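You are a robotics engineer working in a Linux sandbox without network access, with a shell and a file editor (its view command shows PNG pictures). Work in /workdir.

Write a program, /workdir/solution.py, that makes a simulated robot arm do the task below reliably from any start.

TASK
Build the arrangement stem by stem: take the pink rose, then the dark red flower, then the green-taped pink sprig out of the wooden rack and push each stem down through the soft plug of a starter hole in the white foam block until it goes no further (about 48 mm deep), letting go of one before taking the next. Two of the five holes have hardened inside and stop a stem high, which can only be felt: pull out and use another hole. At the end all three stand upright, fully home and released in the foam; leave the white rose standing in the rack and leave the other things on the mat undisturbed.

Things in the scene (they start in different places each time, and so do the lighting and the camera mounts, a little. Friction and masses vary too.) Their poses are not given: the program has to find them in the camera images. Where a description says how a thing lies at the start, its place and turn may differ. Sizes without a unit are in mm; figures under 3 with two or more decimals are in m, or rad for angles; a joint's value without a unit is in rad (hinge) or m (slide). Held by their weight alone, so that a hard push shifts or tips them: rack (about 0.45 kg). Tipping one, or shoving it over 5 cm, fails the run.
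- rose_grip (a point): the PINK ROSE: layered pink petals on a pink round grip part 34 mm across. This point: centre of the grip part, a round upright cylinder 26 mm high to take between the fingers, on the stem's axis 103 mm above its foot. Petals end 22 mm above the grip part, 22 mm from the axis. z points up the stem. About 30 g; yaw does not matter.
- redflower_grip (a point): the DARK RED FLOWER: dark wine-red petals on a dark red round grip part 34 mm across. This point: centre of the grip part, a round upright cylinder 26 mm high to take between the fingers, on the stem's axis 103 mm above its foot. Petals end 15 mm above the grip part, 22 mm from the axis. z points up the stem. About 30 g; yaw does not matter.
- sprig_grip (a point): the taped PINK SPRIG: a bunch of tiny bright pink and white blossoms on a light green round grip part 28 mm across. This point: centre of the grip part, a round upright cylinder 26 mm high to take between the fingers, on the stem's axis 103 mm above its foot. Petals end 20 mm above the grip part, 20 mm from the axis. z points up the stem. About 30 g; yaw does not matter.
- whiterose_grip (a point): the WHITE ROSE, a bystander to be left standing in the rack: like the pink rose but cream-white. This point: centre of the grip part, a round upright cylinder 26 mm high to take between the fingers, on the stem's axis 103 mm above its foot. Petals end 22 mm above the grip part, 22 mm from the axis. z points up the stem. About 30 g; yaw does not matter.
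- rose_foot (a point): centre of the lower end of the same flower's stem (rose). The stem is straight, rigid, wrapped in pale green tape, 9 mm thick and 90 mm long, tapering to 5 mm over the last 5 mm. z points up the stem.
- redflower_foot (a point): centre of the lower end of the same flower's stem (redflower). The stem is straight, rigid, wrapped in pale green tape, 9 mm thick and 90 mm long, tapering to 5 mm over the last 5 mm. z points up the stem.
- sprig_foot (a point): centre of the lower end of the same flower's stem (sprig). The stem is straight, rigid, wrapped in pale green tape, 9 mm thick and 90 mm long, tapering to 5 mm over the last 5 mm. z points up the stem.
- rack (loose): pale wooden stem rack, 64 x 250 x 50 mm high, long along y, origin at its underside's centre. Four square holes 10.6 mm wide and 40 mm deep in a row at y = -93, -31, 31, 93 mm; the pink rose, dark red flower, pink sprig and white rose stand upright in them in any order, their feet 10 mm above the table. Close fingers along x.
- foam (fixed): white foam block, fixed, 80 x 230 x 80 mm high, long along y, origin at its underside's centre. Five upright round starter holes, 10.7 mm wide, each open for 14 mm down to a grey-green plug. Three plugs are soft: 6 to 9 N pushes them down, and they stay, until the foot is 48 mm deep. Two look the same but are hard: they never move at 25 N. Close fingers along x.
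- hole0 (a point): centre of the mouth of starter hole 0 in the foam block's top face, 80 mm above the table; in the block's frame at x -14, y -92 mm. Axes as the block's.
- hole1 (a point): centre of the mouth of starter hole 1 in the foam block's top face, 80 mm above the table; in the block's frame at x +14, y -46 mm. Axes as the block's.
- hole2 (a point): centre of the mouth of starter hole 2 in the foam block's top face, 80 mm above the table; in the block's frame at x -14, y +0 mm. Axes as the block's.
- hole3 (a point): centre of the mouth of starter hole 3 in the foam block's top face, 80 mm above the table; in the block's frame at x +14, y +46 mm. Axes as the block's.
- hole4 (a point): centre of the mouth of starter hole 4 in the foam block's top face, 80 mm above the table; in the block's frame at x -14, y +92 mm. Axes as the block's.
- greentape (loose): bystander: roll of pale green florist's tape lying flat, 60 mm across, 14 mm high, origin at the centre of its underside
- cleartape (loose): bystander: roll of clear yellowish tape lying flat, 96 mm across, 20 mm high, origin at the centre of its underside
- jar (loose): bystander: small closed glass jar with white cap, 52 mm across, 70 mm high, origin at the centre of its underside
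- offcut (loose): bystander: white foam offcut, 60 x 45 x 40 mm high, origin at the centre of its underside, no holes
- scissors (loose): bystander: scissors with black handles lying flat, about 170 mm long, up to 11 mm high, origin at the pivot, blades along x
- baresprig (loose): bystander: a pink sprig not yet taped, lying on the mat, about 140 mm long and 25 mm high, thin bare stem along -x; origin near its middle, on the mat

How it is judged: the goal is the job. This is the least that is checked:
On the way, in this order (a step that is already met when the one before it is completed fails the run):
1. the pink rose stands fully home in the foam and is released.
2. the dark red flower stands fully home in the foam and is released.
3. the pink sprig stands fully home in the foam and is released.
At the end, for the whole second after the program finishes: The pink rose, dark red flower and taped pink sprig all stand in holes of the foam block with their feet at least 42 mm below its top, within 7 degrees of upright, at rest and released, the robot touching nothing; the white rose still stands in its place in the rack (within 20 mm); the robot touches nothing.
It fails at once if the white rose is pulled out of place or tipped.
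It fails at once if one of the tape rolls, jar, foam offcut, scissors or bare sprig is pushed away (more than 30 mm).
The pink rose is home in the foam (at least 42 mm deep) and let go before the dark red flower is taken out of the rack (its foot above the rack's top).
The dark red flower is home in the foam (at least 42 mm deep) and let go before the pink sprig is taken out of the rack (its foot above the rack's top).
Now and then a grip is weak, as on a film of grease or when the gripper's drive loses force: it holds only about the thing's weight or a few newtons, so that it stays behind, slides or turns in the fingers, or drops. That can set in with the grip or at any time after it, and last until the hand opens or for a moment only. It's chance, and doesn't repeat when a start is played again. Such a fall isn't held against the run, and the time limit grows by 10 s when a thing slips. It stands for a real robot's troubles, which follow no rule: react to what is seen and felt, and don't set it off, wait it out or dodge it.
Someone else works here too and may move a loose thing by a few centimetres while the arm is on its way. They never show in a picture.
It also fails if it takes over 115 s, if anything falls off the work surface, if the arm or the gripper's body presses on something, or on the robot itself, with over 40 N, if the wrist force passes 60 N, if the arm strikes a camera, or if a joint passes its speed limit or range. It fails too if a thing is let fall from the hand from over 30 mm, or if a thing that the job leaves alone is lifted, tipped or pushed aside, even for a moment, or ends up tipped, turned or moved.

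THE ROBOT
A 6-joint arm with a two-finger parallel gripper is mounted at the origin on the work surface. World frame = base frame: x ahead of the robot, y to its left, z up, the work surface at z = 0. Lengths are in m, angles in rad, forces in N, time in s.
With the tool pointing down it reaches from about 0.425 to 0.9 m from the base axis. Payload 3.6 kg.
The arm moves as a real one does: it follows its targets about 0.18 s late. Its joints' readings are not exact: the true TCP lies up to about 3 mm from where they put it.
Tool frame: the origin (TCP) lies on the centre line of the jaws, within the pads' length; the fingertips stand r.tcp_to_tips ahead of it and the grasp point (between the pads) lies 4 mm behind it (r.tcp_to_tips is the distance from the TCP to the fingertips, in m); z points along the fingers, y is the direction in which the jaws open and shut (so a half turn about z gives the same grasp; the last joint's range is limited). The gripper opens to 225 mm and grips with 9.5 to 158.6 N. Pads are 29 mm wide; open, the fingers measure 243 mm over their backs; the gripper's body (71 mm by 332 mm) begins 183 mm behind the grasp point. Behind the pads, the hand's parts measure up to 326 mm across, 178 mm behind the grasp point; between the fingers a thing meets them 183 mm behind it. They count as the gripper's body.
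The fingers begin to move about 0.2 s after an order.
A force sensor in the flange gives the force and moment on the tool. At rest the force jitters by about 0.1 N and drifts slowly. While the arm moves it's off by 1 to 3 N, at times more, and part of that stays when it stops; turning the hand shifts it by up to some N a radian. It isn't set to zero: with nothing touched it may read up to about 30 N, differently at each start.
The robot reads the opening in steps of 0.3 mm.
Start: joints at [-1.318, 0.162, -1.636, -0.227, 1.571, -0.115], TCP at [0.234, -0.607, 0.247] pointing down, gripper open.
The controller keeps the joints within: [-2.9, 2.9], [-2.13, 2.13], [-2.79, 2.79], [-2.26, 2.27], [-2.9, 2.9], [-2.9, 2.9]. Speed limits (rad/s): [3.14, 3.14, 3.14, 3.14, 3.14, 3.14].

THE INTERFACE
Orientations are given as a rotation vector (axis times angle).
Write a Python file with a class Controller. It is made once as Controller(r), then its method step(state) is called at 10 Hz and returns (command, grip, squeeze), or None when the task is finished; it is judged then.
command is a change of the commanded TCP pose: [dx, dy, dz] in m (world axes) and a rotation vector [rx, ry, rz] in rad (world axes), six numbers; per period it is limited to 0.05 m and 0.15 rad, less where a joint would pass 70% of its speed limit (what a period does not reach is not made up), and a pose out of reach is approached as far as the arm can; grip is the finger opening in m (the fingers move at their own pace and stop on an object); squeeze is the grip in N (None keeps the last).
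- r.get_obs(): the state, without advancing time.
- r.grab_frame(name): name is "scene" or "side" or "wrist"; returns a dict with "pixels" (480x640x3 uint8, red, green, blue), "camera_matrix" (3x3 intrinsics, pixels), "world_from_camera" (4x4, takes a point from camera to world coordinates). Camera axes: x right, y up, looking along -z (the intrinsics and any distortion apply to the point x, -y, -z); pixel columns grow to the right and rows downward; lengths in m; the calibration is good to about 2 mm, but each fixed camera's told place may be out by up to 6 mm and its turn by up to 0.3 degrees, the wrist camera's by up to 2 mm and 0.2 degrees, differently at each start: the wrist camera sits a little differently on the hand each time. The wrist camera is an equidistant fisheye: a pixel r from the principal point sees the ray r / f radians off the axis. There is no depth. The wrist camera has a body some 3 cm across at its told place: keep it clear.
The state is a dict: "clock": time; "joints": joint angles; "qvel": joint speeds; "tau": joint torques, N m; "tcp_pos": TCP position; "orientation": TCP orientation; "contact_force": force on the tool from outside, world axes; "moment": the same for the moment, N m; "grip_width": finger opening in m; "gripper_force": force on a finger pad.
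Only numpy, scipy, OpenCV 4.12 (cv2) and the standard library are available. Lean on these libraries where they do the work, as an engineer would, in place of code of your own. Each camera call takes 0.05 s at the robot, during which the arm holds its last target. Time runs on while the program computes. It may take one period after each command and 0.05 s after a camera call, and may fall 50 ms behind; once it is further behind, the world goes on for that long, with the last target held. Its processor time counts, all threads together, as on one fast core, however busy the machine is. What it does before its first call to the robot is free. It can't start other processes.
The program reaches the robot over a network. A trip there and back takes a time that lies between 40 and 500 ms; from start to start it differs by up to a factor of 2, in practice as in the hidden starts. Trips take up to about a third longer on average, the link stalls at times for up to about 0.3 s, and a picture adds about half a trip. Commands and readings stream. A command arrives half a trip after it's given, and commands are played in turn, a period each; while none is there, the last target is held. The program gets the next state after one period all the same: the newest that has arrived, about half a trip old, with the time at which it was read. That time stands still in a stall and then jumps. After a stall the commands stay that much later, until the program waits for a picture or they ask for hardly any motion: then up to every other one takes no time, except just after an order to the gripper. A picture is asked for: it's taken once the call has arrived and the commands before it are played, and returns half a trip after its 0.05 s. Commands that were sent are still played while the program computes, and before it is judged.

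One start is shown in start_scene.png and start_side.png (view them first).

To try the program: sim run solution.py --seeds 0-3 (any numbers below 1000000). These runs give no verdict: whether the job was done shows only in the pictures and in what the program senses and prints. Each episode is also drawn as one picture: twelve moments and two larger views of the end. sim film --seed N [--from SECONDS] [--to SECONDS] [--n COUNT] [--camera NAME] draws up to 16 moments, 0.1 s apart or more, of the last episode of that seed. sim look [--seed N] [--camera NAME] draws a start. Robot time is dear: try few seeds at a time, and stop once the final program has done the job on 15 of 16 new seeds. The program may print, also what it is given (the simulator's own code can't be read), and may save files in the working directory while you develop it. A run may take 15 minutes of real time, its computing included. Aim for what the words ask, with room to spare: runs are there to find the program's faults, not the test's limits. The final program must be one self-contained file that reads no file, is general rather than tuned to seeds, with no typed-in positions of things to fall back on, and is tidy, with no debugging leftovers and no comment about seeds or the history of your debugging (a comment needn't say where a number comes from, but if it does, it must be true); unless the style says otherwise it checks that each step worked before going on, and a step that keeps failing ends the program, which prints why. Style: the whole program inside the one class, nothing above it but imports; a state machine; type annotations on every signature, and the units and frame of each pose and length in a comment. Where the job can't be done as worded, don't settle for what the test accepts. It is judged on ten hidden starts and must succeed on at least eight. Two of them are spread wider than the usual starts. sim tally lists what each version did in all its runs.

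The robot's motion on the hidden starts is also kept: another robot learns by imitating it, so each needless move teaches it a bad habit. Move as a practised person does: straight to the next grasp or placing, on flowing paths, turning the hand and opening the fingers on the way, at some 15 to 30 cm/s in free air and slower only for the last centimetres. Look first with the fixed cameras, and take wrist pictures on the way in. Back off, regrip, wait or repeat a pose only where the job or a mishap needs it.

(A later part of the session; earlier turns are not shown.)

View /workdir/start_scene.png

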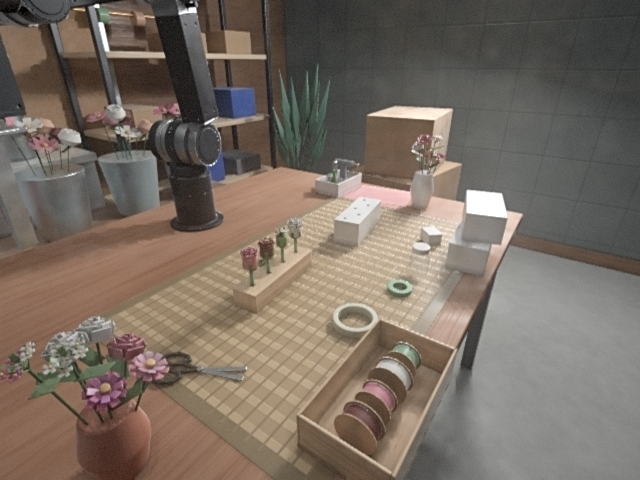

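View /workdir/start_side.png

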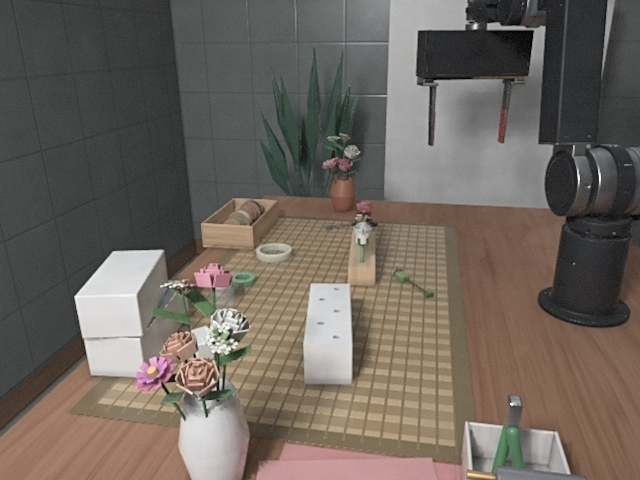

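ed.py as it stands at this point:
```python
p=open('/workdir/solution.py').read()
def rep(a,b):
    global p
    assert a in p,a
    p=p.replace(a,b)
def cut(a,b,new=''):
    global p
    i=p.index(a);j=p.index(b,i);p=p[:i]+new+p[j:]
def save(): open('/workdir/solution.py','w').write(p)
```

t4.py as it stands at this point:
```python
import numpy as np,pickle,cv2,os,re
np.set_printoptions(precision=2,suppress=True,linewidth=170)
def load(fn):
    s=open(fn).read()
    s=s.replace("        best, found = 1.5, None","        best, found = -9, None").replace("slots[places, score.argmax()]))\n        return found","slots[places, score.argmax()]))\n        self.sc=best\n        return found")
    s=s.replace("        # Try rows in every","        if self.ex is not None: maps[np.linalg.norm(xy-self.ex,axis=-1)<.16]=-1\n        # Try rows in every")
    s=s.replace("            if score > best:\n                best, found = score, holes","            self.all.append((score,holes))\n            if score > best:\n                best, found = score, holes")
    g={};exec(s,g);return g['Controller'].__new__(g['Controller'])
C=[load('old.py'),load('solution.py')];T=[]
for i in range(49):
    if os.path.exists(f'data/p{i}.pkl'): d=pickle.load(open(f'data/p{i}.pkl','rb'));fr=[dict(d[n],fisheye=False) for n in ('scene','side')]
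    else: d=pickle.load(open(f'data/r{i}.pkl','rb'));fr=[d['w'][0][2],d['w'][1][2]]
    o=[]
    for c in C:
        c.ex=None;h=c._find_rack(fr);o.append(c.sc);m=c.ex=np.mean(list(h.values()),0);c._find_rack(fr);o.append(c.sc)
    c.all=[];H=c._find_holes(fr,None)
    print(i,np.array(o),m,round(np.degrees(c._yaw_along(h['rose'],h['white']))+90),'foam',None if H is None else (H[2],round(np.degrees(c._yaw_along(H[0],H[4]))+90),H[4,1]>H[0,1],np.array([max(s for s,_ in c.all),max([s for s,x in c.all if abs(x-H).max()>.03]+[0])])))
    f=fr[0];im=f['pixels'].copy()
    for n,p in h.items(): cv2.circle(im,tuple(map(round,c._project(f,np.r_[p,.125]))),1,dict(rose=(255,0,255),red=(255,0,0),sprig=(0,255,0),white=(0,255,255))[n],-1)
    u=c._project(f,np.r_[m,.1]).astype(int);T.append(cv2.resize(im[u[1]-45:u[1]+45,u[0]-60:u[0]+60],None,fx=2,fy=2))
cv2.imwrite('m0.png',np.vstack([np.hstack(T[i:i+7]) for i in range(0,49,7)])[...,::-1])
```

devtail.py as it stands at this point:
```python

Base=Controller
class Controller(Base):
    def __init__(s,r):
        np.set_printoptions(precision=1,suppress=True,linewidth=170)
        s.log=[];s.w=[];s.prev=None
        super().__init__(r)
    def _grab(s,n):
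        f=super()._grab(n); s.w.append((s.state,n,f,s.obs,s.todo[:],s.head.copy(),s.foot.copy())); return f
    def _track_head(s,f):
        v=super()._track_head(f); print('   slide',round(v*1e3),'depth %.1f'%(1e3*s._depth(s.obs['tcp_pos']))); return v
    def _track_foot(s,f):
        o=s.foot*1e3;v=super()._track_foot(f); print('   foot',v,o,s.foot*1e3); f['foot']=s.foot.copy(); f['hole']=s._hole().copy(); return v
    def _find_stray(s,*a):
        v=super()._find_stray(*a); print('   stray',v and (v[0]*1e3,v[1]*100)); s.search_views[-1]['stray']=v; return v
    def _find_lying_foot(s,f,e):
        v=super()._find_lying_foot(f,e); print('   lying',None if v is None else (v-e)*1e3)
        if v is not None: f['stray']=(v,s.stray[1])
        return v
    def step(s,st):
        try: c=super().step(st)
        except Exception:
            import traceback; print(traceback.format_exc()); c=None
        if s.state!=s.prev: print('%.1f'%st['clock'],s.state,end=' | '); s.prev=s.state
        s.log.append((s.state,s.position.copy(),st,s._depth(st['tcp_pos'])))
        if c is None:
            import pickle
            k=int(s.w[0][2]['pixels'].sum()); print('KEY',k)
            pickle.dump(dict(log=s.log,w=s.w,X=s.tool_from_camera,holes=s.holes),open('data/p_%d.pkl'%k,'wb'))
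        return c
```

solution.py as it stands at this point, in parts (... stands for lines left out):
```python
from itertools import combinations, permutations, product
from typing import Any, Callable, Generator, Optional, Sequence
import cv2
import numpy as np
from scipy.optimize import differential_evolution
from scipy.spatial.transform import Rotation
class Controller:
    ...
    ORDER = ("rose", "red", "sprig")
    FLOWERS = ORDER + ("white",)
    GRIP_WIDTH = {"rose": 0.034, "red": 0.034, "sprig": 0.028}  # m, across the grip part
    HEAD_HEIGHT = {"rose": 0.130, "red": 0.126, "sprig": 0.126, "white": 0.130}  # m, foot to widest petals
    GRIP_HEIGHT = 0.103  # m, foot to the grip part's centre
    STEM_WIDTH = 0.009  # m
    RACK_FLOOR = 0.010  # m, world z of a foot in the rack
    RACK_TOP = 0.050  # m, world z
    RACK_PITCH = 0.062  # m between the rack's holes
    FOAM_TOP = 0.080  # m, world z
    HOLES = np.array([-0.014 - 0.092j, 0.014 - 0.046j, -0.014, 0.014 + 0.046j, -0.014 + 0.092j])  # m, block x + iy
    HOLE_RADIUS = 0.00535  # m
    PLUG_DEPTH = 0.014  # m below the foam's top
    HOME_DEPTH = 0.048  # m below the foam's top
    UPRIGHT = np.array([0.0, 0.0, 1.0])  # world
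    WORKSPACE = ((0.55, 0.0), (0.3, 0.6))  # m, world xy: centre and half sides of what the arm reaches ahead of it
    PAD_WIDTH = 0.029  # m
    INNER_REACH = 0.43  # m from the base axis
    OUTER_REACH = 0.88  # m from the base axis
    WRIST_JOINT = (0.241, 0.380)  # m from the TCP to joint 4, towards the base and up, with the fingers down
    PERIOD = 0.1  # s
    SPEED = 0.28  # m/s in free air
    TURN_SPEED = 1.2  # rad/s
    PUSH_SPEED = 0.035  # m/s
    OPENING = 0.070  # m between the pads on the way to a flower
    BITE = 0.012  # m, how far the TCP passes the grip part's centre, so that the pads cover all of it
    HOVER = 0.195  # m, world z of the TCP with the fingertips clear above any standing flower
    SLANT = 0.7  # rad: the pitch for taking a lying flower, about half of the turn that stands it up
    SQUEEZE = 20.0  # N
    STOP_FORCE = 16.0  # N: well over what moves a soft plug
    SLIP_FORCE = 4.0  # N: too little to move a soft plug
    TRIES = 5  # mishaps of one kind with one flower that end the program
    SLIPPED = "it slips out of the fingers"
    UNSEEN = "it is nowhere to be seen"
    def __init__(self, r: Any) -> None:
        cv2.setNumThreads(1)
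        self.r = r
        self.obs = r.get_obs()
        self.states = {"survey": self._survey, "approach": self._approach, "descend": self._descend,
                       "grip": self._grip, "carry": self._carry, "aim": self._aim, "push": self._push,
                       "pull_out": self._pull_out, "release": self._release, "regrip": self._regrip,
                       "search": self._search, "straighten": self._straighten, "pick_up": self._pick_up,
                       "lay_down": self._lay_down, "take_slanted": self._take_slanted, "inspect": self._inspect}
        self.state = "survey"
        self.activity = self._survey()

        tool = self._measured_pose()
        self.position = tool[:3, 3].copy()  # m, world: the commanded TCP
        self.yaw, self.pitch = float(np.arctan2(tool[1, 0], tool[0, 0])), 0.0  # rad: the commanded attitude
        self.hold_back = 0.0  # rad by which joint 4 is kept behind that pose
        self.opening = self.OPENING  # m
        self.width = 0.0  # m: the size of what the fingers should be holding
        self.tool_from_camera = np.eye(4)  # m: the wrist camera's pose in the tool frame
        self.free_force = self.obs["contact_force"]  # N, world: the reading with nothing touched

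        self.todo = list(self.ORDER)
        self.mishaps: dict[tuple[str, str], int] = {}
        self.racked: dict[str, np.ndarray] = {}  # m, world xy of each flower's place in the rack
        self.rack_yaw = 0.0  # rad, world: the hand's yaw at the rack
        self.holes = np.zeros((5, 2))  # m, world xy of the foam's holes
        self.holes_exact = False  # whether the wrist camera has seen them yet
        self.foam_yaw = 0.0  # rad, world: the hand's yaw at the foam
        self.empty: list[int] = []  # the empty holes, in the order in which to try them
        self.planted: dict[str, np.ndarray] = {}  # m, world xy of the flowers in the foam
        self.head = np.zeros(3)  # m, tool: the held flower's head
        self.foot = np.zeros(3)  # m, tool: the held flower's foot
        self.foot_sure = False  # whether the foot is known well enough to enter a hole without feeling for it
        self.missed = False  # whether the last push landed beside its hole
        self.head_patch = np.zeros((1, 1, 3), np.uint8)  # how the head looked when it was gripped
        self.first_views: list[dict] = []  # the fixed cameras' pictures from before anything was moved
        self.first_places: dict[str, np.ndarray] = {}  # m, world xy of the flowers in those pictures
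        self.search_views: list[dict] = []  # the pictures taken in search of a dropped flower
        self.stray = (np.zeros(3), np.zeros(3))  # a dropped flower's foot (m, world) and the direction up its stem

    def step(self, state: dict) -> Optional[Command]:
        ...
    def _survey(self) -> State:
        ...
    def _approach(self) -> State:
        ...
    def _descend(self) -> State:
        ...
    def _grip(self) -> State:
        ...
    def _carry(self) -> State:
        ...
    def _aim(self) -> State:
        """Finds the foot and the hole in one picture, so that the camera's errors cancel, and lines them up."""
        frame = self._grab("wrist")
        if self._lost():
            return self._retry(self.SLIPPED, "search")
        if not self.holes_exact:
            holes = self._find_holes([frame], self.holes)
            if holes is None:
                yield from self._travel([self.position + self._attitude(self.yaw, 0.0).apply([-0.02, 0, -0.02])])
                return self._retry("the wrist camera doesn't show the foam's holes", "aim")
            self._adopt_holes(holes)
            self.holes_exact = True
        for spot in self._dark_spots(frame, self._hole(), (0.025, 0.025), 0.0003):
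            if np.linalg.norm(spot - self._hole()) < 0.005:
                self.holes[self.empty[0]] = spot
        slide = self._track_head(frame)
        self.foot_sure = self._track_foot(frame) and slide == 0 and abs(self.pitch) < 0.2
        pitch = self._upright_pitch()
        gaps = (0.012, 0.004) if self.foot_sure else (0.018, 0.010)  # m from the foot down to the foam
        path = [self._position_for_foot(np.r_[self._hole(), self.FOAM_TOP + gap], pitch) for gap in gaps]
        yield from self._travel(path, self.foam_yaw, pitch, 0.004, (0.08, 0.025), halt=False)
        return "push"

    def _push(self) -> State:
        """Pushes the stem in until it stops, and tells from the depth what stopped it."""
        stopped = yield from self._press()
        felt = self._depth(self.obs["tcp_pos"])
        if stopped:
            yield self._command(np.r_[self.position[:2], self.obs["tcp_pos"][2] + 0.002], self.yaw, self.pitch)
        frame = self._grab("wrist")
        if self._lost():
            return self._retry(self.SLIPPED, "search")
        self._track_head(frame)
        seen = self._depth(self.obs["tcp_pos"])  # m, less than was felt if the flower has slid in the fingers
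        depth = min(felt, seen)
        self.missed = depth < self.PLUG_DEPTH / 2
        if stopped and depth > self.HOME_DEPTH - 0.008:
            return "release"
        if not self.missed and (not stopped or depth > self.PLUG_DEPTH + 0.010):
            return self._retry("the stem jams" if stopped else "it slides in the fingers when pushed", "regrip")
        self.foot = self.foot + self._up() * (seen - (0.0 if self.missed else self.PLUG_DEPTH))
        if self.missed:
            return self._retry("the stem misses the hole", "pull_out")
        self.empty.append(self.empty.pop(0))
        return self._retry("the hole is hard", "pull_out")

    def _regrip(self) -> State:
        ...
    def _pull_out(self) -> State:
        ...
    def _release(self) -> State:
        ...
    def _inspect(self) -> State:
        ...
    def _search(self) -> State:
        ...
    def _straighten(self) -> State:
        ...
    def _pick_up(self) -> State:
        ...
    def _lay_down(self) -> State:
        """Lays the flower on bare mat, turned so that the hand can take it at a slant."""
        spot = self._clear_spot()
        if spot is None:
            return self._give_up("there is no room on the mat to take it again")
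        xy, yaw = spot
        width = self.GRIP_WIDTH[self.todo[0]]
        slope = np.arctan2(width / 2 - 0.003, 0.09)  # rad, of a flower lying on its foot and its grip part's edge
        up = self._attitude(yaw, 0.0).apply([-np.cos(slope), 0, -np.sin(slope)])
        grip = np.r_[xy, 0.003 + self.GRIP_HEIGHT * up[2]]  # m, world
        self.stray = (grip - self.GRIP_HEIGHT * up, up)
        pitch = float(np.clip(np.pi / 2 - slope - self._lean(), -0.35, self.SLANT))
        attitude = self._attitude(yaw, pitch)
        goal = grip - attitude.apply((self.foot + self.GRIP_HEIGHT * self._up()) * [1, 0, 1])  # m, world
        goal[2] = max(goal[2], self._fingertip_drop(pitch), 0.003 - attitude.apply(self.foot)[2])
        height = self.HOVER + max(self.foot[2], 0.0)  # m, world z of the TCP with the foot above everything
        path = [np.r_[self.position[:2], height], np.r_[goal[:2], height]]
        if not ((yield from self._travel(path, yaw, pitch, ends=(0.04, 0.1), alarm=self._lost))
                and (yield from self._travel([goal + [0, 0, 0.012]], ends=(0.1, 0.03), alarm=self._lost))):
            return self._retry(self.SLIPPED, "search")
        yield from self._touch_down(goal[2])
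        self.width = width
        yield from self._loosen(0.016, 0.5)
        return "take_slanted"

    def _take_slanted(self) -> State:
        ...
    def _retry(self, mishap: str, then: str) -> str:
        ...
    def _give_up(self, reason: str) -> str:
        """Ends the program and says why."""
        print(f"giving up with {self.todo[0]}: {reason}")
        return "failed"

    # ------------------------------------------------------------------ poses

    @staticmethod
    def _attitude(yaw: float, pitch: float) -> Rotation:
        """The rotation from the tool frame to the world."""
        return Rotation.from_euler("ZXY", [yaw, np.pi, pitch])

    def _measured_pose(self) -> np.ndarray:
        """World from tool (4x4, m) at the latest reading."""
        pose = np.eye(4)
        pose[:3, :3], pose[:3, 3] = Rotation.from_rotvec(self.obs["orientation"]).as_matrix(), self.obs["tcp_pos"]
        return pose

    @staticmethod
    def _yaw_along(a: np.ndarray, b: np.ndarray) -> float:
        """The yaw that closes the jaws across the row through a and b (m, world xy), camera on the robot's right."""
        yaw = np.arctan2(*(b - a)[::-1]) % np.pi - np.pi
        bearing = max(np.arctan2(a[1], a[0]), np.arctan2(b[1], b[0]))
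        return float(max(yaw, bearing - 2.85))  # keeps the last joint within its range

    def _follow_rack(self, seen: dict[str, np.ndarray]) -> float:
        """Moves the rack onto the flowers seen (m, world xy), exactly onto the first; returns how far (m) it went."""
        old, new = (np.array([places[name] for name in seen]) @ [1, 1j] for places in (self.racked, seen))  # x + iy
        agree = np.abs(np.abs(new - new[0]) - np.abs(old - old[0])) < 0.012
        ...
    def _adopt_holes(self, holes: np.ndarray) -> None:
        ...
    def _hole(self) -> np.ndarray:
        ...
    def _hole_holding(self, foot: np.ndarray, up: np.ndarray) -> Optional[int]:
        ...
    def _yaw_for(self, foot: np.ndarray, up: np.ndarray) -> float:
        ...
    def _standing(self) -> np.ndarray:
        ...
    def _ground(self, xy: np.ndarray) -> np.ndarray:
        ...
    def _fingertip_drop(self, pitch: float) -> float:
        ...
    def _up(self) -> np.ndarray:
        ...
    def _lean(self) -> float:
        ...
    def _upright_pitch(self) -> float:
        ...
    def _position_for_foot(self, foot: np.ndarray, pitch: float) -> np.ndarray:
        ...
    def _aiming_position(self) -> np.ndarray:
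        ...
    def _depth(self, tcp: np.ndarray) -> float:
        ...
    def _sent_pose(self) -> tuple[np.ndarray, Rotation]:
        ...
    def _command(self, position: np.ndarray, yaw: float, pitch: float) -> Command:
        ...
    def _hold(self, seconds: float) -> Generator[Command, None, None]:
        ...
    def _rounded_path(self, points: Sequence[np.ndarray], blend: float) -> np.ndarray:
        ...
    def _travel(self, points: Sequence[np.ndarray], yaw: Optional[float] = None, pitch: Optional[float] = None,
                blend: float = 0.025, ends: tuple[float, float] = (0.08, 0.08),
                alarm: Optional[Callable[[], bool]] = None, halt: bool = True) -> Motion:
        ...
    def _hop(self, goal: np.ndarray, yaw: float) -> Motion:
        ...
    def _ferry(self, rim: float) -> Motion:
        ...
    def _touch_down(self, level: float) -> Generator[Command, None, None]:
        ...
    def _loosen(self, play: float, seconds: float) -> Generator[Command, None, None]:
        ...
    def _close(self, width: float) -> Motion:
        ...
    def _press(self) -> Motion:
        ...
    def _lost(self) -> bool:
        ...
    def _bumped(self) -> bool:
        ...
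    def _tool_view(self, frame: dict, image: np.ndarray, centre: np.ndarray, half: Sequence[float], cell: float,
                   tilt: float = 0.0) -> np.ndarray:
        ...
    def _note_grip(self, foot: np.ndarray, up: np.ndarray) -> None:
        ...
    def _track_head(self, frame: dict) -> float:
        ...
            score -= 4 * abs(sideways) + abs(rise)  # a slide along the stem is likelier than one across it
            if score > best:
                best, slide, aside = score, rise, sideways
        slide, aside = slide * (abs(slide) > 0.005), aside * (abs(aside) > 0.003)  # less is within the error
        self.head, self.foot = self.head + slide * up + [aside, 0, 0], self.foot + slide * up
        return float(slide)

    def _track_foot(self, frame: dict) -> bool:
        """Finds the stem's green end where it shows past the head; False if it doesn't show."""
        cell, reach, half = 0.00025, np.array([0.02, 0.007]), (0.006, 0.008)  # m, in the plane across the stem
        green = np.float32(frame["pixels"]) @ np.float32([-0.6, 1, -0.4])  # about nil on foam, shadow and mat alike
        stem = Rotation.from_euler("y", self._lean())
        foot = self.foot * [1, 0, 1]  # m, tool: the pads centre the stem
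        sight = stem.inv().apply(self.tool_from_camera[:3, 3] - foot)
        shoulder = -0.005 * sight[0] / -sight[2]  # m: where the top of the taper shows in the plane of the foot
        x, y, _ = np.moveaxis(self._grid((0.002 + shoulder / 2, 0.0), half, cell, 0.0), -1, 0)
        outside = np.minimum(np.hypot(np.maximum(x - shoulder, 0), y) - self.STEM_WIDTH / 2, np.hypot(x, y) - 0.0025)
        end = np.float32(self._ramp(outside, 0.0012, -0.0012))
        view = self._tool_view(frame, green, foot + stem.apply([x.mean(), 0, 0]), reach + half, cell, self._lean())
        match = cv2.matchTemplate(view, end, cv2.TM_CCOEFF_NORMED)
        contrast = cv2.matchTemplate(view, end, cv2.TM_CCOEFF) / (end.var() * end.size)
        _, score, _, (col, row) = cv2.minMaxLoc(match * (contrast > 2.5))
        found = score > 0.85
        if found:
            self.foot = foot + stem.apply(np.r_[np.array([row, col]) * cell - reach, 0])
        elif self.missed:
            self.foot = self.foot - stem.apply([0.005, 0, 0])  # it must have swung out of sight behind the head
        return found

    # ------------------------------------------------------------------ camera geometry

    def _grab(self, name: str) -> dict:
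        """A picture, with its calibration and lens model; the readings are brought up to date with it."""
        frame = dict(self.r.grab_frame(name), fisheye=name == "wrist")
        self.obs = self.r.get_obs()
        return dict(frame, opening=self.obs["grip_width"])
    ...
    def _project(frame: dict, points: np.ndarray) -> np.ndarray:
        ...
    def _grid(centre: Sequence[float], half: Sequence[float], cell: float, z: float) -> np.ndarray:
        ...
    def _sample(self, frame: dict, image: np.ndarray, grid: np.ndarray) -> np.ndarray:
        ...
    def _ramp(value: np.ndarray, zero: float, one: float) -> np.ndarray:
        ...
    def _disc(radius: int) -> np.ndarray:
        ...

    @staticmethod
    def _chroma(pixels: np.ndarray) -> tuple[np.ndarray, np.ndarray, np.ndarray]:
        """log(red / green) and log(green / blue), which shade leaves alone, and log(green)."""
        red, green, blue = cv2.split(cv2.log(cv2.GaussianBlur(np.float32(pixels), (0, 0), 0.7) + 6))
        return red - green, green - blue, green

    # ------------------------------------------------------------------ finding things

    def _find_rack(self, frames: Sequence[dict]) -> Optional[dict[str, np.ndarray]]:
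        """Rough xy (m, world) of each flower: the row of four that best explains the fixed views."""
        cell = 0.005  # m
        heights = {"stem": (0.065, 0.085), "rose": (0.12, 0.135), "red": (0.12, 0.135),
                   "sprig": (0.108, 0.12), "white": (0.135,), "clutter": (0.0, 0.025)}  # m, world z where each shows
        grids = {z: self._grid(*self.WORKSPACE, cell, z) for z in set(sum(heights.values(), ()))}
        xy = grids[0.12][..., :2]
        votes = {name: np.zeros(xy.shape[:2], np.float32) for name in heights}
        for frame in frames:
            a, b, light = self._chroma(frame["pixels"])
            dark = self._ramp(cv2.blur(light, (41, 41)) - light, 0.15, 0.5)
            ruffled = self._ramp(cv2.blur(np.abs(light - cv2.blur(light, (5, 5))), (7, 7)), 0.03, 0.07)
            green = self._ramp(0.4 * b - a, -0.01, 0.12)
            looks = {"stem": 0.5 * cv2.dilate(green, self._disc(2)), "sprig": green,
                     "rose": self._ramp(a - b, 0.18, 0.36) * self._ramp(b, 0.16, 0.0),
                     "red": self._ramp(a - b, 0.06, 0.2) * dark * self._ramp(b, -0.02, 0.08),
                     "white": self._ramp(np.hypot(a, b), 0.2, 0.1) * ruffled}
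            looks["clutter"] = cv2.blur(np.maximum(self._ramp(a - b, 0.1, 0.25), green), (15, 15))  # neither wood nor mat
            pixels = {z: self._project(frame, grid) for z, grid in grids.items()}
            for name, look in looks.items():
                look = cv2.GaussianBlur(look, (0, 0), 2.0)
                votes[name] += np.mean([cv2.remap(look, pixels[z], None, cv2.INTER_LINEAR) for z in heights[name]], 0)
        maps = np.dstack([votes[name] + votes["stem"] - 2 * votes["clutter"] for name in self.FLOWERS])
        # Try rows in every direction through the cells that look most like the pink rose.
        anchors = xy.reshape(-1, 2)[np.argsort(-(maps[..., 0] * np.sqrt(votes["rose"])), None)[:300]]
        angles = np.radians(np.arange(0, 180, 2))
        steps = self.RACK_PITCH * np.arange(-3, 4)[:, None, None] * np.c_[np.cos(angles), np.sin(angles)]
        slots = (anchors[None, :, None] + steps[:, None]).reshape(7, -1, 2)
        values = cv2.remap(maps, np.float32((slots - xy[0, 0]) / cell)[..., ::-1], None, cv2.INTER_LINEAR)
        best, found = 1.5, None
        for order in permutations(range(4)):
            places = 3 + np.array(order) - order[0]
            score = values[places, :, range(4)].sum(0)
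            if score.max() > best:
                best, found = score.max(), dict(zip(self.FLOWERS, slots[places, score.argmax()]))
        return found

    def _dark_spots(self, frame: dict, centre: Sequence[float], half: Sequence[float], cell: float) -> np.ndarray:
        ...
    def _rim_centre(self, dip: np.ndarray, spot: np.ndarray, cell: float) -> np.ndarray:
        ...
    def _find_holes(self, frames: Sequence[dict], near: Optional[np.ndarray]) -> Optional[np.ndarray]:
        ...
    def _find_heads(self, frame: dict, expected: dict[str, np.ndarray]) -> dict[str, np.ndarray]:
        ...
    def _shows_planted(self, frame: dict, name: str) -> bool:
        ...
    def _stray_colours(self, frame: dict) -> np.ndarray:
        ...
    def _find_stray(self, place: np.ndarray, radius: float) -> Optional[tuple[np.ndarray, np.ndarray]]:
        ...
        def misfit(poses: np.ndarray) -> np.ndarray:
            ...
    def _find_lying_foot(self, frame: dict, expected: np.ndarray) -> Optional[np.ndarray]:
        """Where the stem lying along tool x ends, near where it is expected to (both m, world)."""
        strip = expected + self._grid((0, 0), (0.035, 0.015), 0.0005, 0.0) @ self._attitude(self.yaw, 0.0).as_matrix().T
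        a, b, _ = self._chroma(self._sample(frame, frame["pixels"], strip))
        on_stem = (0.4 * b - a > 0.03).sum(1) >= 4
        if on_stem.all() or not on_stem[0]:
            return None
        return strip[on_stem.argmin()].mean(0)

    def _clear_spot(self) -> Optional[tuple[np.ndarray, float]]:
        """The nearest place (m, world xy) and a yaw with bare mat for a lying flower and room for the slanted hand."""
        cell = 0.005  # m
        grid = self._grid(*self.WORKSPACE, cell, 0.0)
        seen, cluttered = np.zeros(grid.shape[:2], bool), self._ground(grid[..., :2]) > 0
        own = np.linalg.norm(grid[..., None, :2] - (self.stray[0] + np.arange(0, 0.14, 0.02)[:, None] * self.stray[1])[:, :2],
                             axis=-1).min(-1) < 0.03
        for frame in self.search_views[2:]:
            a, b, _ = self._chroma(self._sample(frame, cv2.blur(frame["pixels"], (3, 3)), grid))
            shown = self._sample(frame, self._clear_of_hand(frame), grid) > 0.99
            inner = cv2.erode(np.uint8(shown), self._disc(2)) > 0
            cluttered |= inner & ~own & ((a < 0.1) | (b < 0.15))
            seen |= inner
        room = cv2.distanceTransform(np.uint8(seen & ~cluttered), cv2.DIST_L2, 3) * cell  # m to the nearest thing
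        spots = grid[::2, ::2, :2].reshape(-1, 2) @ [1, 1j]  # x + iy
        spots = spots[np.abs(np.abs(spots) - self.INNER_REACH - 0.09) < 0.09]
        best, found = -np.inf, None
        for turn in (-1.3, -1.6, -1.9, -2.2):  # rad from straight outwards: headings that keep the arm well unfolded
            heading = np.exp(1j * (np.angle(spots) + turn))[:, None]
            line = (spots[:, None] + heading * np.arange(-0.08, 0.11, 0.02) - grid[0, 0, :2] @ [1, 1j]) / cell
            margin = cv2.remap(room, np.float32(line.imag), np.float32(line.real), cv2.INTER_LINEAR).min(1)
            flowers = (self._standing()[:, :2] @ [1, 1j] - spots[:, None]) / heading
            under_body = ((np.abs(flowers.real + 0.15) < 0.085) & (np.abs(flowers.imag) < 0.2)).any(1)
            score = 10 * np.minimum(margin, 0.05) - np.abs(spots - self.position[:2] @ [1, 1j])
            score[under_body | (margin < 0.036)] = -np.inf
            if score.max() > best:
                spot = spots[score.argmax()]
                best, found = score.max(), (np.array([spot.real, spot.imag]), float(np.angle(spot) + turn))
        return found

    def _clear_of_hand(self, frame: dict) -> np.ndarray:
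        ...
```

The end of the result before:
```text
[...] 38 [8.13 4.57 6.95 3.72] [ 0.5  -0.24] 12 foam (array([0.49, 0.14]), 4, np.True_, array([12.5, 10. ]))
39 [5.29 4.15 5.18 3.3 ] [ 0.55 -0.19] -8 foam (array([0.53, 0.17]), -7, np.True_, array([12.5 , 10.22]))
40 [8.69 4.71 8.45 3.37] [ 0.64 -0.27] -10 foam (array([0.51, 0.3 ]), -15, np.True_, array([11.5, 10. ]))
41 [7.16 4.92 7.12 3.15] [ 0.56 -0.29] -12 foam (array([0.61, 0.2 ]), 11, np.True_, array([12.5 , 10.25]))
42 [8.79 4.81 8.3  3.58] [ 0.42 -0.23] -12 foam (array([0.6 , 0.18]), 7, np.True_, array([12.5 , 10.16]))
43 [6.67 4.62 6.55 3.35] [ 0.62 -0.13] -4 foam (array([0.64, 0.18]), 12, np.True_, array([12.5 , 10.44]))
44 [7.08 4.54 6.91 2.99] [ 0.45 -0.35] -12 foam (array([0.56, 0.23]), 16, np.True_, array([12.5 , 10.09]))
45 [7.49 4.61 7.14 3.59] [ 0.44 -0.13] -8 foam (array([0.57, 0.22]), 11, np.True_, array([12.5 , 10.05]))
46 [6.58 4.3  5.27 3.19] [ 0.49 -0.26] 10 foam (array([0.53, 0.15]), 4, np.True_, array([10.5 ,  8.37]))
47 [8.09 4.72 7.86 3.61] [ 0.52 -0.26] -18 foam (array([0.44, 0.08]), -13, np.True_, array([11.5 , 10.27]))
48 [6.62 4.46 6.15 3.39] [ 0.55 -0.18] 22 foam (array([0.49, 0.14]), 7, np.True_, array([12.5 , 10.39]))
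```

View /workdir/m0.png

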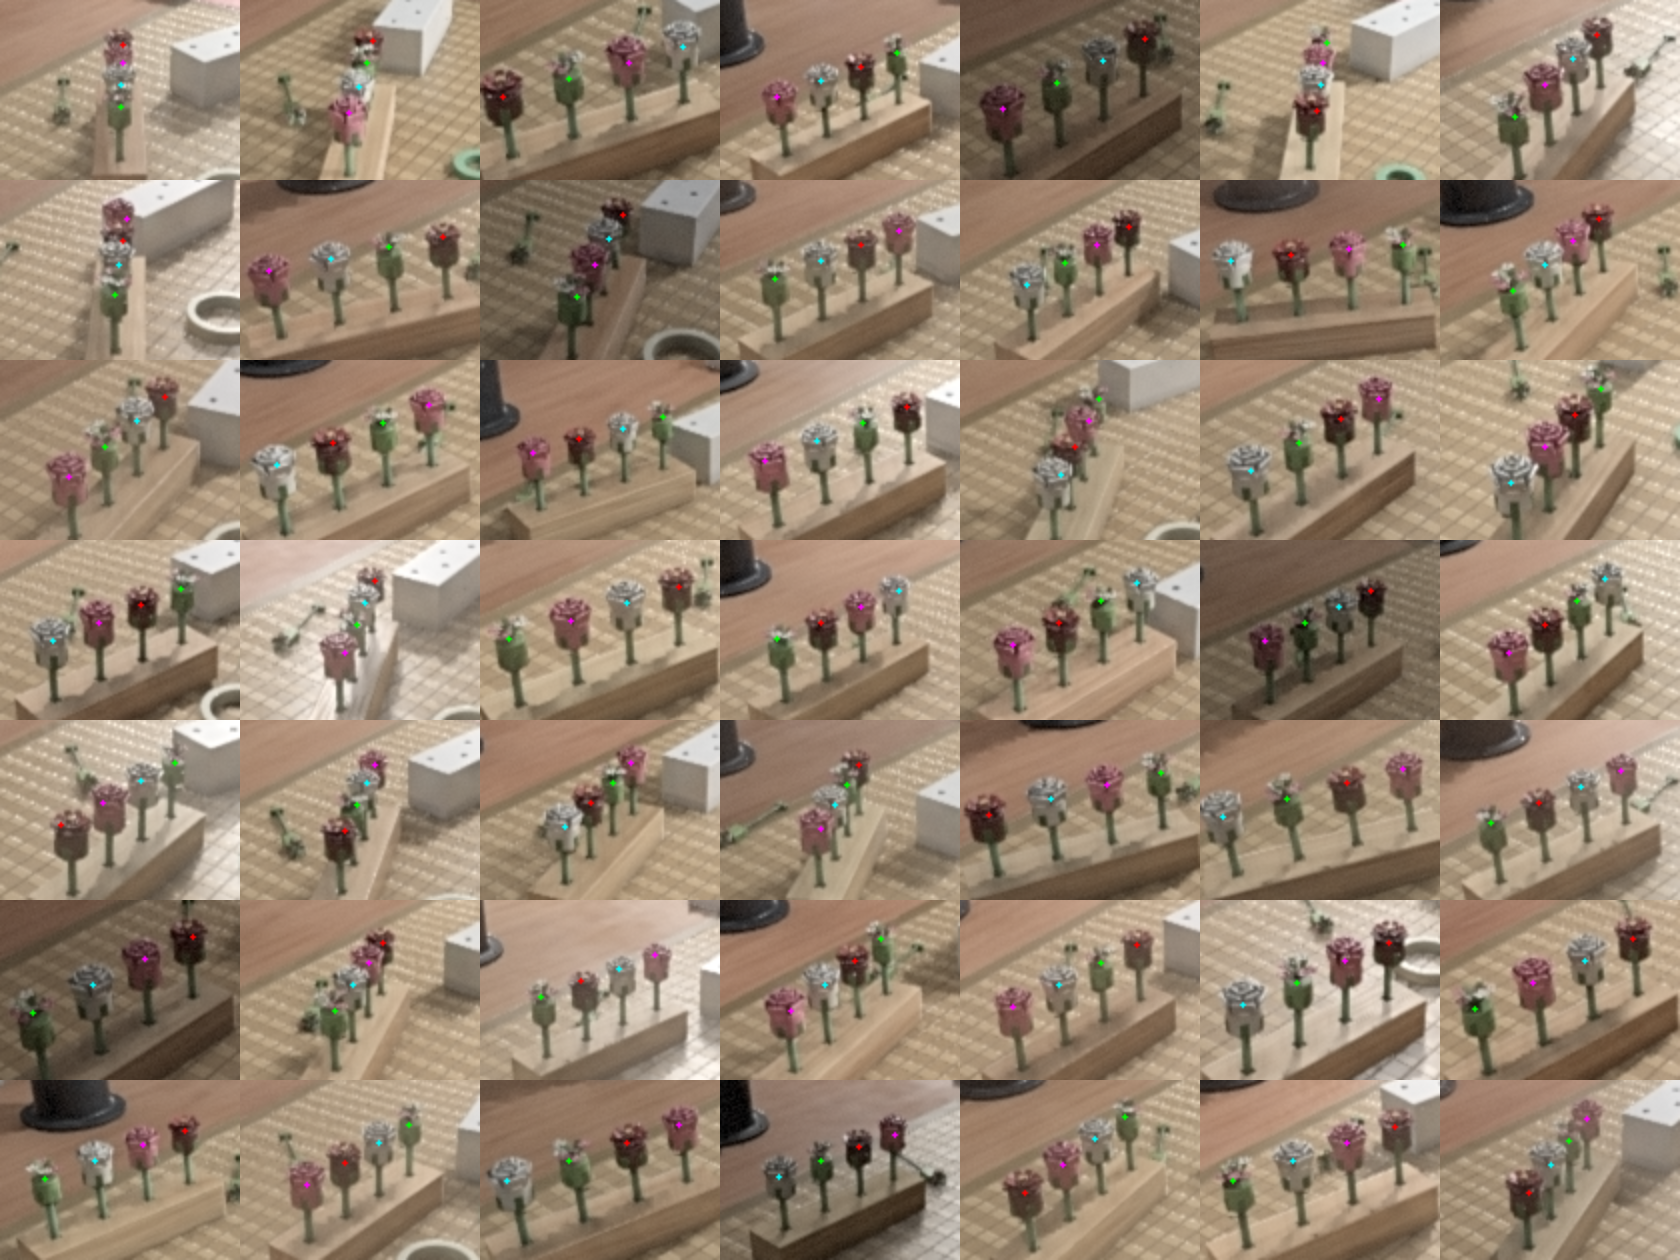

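```bash
cd /workdir; cat > t5.py <<'E'
exec(open('t4.py').read().split("C=[load")[0])
FR=[]
for i in range(49):
    if os.path.exists(f'data/p{i}.pkl'): d=pickle.load(open(f'data/p{i}.pkl','rb'));FR.append([dict(d[n],fisheye=False) for n in ('scene','side')])
    else: d=pickle.load(open(f'data/r{i}.pkl','rb'));FR.append([d['w'][0][2],d['w'][1][2]])
src=open('solution.py').read()
CL='cv2.blur(np.maximum(self._ramp(a - b, 0.1, 0.25), green), (15, 15))'
V={'base':[],
 'tight':[(CL,'np.maximum(self._ramp(a - b, 0.1, 0.25), green)'),('(0.0, 0.025)','(0.01, 0.025, 0.04)')],
 'wide':[(CL,'self._ramp(cv2.blur(np.maximum.reduce([looks["rose"], looks["white"], green]), (81, 81)), 0.12, 0.3)'),('(0.0, 0.025)','(0.12,)')],
 'wide2':[(CL,'self._ramp(cv2.blur(np.maximum(looks["rose"], green), (91, 91)), 0.08, 0.2)'),('(0.0, 0.025)','(0.12,)')],
 'wide3':[(CL,'self._ramp(cv2.blur(np.maximum(looks["rose"], green), (91, 91)), 0.1, 0.25)'),('(0.0, 0.025)','(0.085,)')]}
ref=None
for k,reps in V.items():
    s=src
    for a,b in reps: assert a in s; s=s.replace(a,b)
    open('tmp.py','w').write(s);c=load('tmp.py');O=[];P=[]
    for fr in FR:
        c.ex=None;h=c._find_rack(fr);a=c.sc;c.ex=np.mean(list(h.values()),0);g=c._find_rack(fr);O.append([a,c.sc,*np.mean(list(g.values()),0)]);P.append(list(h.values()))
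    O=np.array(O);P=np.array(P)
    if ref is None: ref=P
    print(k,np.sort(O[:,0])[:4],np.sort(O[:,1])[-4:],np.sort(O[:,0]-O[:,1])[:4],np.sort(abs(P-ref).max((1,2)))[-3:],O[:5,2:].ravel())
E
python3 t5.py
```

```text
base [4.54 4.58 4.58 4.59] [3.72 3.73 3.86 4.21] [0.88 1.38 1.42 1.57] [0. 0. 0.] [ 0.73  0.56  0.72  0.53  0.73  0.54  0.74 -0.57  0.73  0.53]
tight [4.11 4.7  4.72 4.81] [3.73 3.81 3.89 4.28] [0.98 1.11 1.54 1.58] [0.01 0.01 0.02] [0.73 0.56 0.73 0.22 0.73 0.54 0.74 0.55 0.73 0.53]
wide [0.85 1.04 1.09 1.68] [1.83 1.91 2.06 2.18] [-0.32  0.05  0.19  0.48] [0.51 0.55 0.69] [ 0.66  0.1   0.8  -0.16  0.66  0.14  0.35 -0.27  0.54  0.03]
wide2 [0.37 1.55 1.7  1.77] [2.14 2.15 2.49 2.55] [0.14 0.19 0.24 0.3 ] [0.6  0.75 0.97] [0.4  0.11 0.58 0.27 0.43 0.18 0.48 0.33 0.45 0.2 ]
wide3 [4.   4.38 4.79 4.81] [3.04 3.05 3.05 3.06] [1.85 1.86 1.98 2.24] [0.02 0.24 0.25] [0.72 0.58 0.72 0.58 0.73 0.57 0.74 0.55 0.73 0.56]
```

```bash
cd /workdir; cat > e9.py <<'E'
from ed import *
rep("        # Try rows in every","""        radius = np.linalg.norm(xy, axis=-1)
        maps[(radius < self.INNER_REACH - 0.08) | (radius > self.OUTER_REACH)] = -3
        # Try rows in every""")
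rep("[..., ::-1], None, cv2.INTER_LINEAR)\n        best, found = 1.5","[..., ::-1], None, cv2.INTER_LINEAR,\n                           borderValue=(-3,) * 4)\n        best, found = 1.5")
save()
E
python3 e9.py; python3 - <<'E'
s=open('t5.py').read()
i=s.index("V={");j=s.index("ref=None")
s=s[:i]+'''A=[("votes = {name: np.zeros(xy.shape[:2], np.float32) for name in heights}","votes = {name: [] for name in heights}"),("votes[name] += np.mean([cv2.remap(look, pixels[z], None, cv2.INTER_LINEAR) for z in heights[name]], 0)","votes[name].append(np.mean([cv2.remap(look, pixels[z], None, cv2.INTER_LINEAR) for z in heights[name]], 0))")]
M="        maps = np.dstack"
V={'base':[],'geo':A+[(M,"        votes={n:(v[0]+v[1]) if n=='clutter' else (np.sqrt(v[0])+np.sqrt(v[1]))**2/2 for n,v in votes.items()}\\n"+M)],
'geo2':A+[(M,"        votes={n:(np.sqrt(v[0])+np.sqrt(v[1]))**2/2 for n,v in votes.items()}\\n"+M)]}
'''+s[j:]
open('t5.py','w').write(s)
E
python3 t5.py
```

```text
base [4.54 4.58 4.58 4.59] [3.25 3.32 3.52 3.53] [1.5  1.61 1.73 1.81] [0. 0. 0.] [0.69 0.35 0.73 0.22 0.73 0.22 0.74 0.21 0.72 0.22]
geo [3.87 4.05 4.08 4.1 ] [2.11 2.17 2.23 2.45] [1.89 2.04 2.2  2.48] [0.01 0.01 0.25] [0.69 0.2  0.62 0.4  0.63 0.46 0.63 0.46 0.63 0.46]
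geo2 [3.93 4.19 4.37 4.49] [2.34 2.55 2.62 2.69] [1.94 2.28 2.32 2.64] [0.01 0.01 0.01] [ 0.52 -0.56  0.69  0.53  0.63  0.46  0.76  0.24  0.69  0.34]
```

```bash
cd /workdir; cat > e10.py <<'E'
from ed import *
rep("votes = {name: np.zeros(xy.shape[:2], np.float32) for name in heights}","by_view: dict[str, list[np.ndarray]] = {name: [] for name in heights}")
rep("                votes[name] += np.mean([cv2.remap(look, pixels[z], None, cv2.INTER_LINEAR) for z in heights[name]], 0)\n",
"""                by_view[name].append(np.mean([cv2.remap(look, pixels[z], None, cv2.INTER_LINEAR) for z in heights[name]], 0))
        votes = {name: np.sqrt(views).sum(0) ** 2 / 2 for name, views in by_view.items()}  # most where the views agree
""")
# lying foot by half-maximum of linear greenness
cut("        a, b, _ = self._chroma(self._sample(frame, frame[\"pixels\"], strip))","        return strip[on_stem",'''        green = cv2.blur(self._sample(frame, self._greenness(frame), strip), (7, 1)).max(1)
        full = np.median(green[:20])
        on_stem = green > 0.6 * full
        if full < 5 or on_stem.all():
            return None
''')
rep("expected + self._grid((0, 0), (0.035, 0.015), 0.0005, 0.0) @","expected + self._grid((0, 0), (0.035, 0.015), 0.0005, -tip) @")
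rep("        strip = expected","        tip = 0.0025  # m, the radius of the stem's end: its upper edge is what the slanted camera sees\n        strip = expected")
rep("        return strip[on_stem.argmin()].mean(0)","        return strip[on_stem.argmin()].mean(0) - tip * self.UPRIGHT")
rep("    # ------------------------------------------------------------------ finding things",'''    @staticmethod
    def _greenness(frame: dict) -> np.ndarray:
        """An image that is high on a stem and about nil on foam, shadow and mat alike."""
        return np.float32(frame["pixels"]) @ np.float32([-0.6, 1, -0.4])

    # ------------------------------------------------------------------ finding things''')
cut("        green = np.float32(frame[\"pixels\"]) @","        stem = Rotation")
rep("self._tool_view(frame, green, foot + stem.apply([x.mean(), 0, 0]), reach + half, cell, self._lean())","self._tool_view(frame, self._greenness(frame), foot + stem.apply([x.mean(), 0, 0]),\n                               reach + half, cell, self._lean())")
rep('''def _track_foot(self, frame: dict) -> bool:
        """Finds the stem's green end where it shows past the head; False if it doesn't show."""''','''def _find_foot(self, frame: dict) -> Optional[np.ndarray]:
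        """The held stem's green end (m, tool), if it shows past the head."""''')
cut("        found = score > 0.85","    # ------------------------------------------------------------------ camera",'''        return foot + stem.apply(np.r_[np.array([row, col]) * cell - reach, 0]) if score > 0.85 else None

''')
rep("        self.foot_sure = self._track_foot(frame) and slide == 0 and abs(self.pitch) < 0.2\n",'''        foot = self._find_foot(frame)
        if foot is not None:
            self.foot = foot
        elif self.missed:
            self.foot = self.foot - [0.005, 0, 0]  # it must have swung out of sight behind the head
        self.foot_sure = foot is not None and slide == 0 and abs(self.pitch) < 0.2
''')
rep("        self.missed = depth < self.PLUG_DEPTH / 2\n",'''        end = self._find_foot(frame) if self.pitch < -0.5 else None  # a slanted camera sees whether the end went in
        self.missed = depth < self.PLUG_DEPTH / 2 or (end is not None and np.linalg.norm(end - self.foot) < 0.003)
''')
rep("        if stopped and depth > self.HOME_DEPTH - 0.008:","        if stopped and not self.missed and depth > self.HOME_DEPTH - 0.008:")
save()
E
python3 e10.py; python3 - <<'E'
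s=open('devtail.py').read()
i=s.index("    def _track_foot");j=s.index("    def _find_stray")
s=s[:i]+'''    def _find_foot(s,f):
        v=super()._find_foot(f); print('   foot',s.foot*1e3,None if v is None else v*1e3)
        if v is not None: f['foot']=v; f['hole']=s._hole().copy()
        return v
'''+s[j:]
open('devtail.py','w').write(s)
E
cat > t6.py <<'E'
exec(open('t5.py').read().split("CL=")[0])
s=src.replace("            if score.max() > best:\n                best, found = score.max(), dict","            self.A+=[(score[k],slots[places,k]) for k in np.argsort(-score)[:300]]\n            if score.max() > best:\n                best, found = score.max(), dict")
open('tmp.py','w').write(s);c=load('tmp.py');c.ex=None;O=[]
for i,fr in enumerate(FR):
    c.A=[];h=np.array(list(c._find_rack(fr).values()))
    s2,p=max(((a,p) for a,p in c.A if abs(p-h).max()>.04),key=lambda x:x[0]);O.append((round(float(c.sc-s2),2),i,np.linalg.norm(p-h,axis=1)))
for o in sorted(O,key=lambda x:x[0])[:10]:print(o)
for i in (21,23,24):
    d=pickle.load(open(f'data/r{i}.pkl','rb'));c.tool_from_camera=d['X']
    for st,n,f,o,todo,head,foot in d['w']:
        if st=='take_slanted' and 'stray' in f:
            e,up=f['stray'];c.yaw=np.arctan2(-up[1],-up[0]);print(i,(c._find_lying_foot(f,e)-e)*1e3)
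        if st=='push' and foot[0]>.03:
            c.head,c.foot=head,foot;v=c._find_foot(f);print(i,'push',o['clock'],None if v is None else (v-foot)*1e3)
E
python3 t6.py
```

```text
(0.04, 24, array([0.01, 0.01, 0.24, 0.01]))
(0.11, 9, array([0.01, 0.01, 0.25, 0.01]))
(0.19, 5, array([0.01, 0.01, 0.24, 0.01]))
(0.32, 46, array([0.  , 0.25, 0.  , 0.  ]))
(0.4, 22, array([0.  , 0.25, 0.  , 0.01]))
(0.4, 37, array([0.01, 0.07, 0.01, 0.06]))
(0.43, 28, array([0.07, 0.06, 0.  , 0.  ]))
(0.5, 0, array([0.  , 0.25, 0.  , 0.  ]))
(0.71, 6, array([0.  , 0.01, 0.25, 0.  ]))
(0.71, 10, array([0.  , 0.  , 0.06, 0.06]))
21 [-1.39  3.21  0.  ]
21 push 61.75 [ 0.38  2.   -0.33]
21 push 68.4167 None
23 [3.14 3.22 0.  ]
23 push 57.3417 None
24 [-1.25  3.8   0.  ]
24 push 30.9083 [ 1.16  2.25 -0.95]
24 push 36.0917 [ 0.4  2.  -0.3]
24 push 41.4667 [ 2.19  2.5  -1.67]
24 push 46.9083 [ 1.78  1.75 -1.38]
24 push 52.0917 [ 0.39  2.25 -0.32]
```

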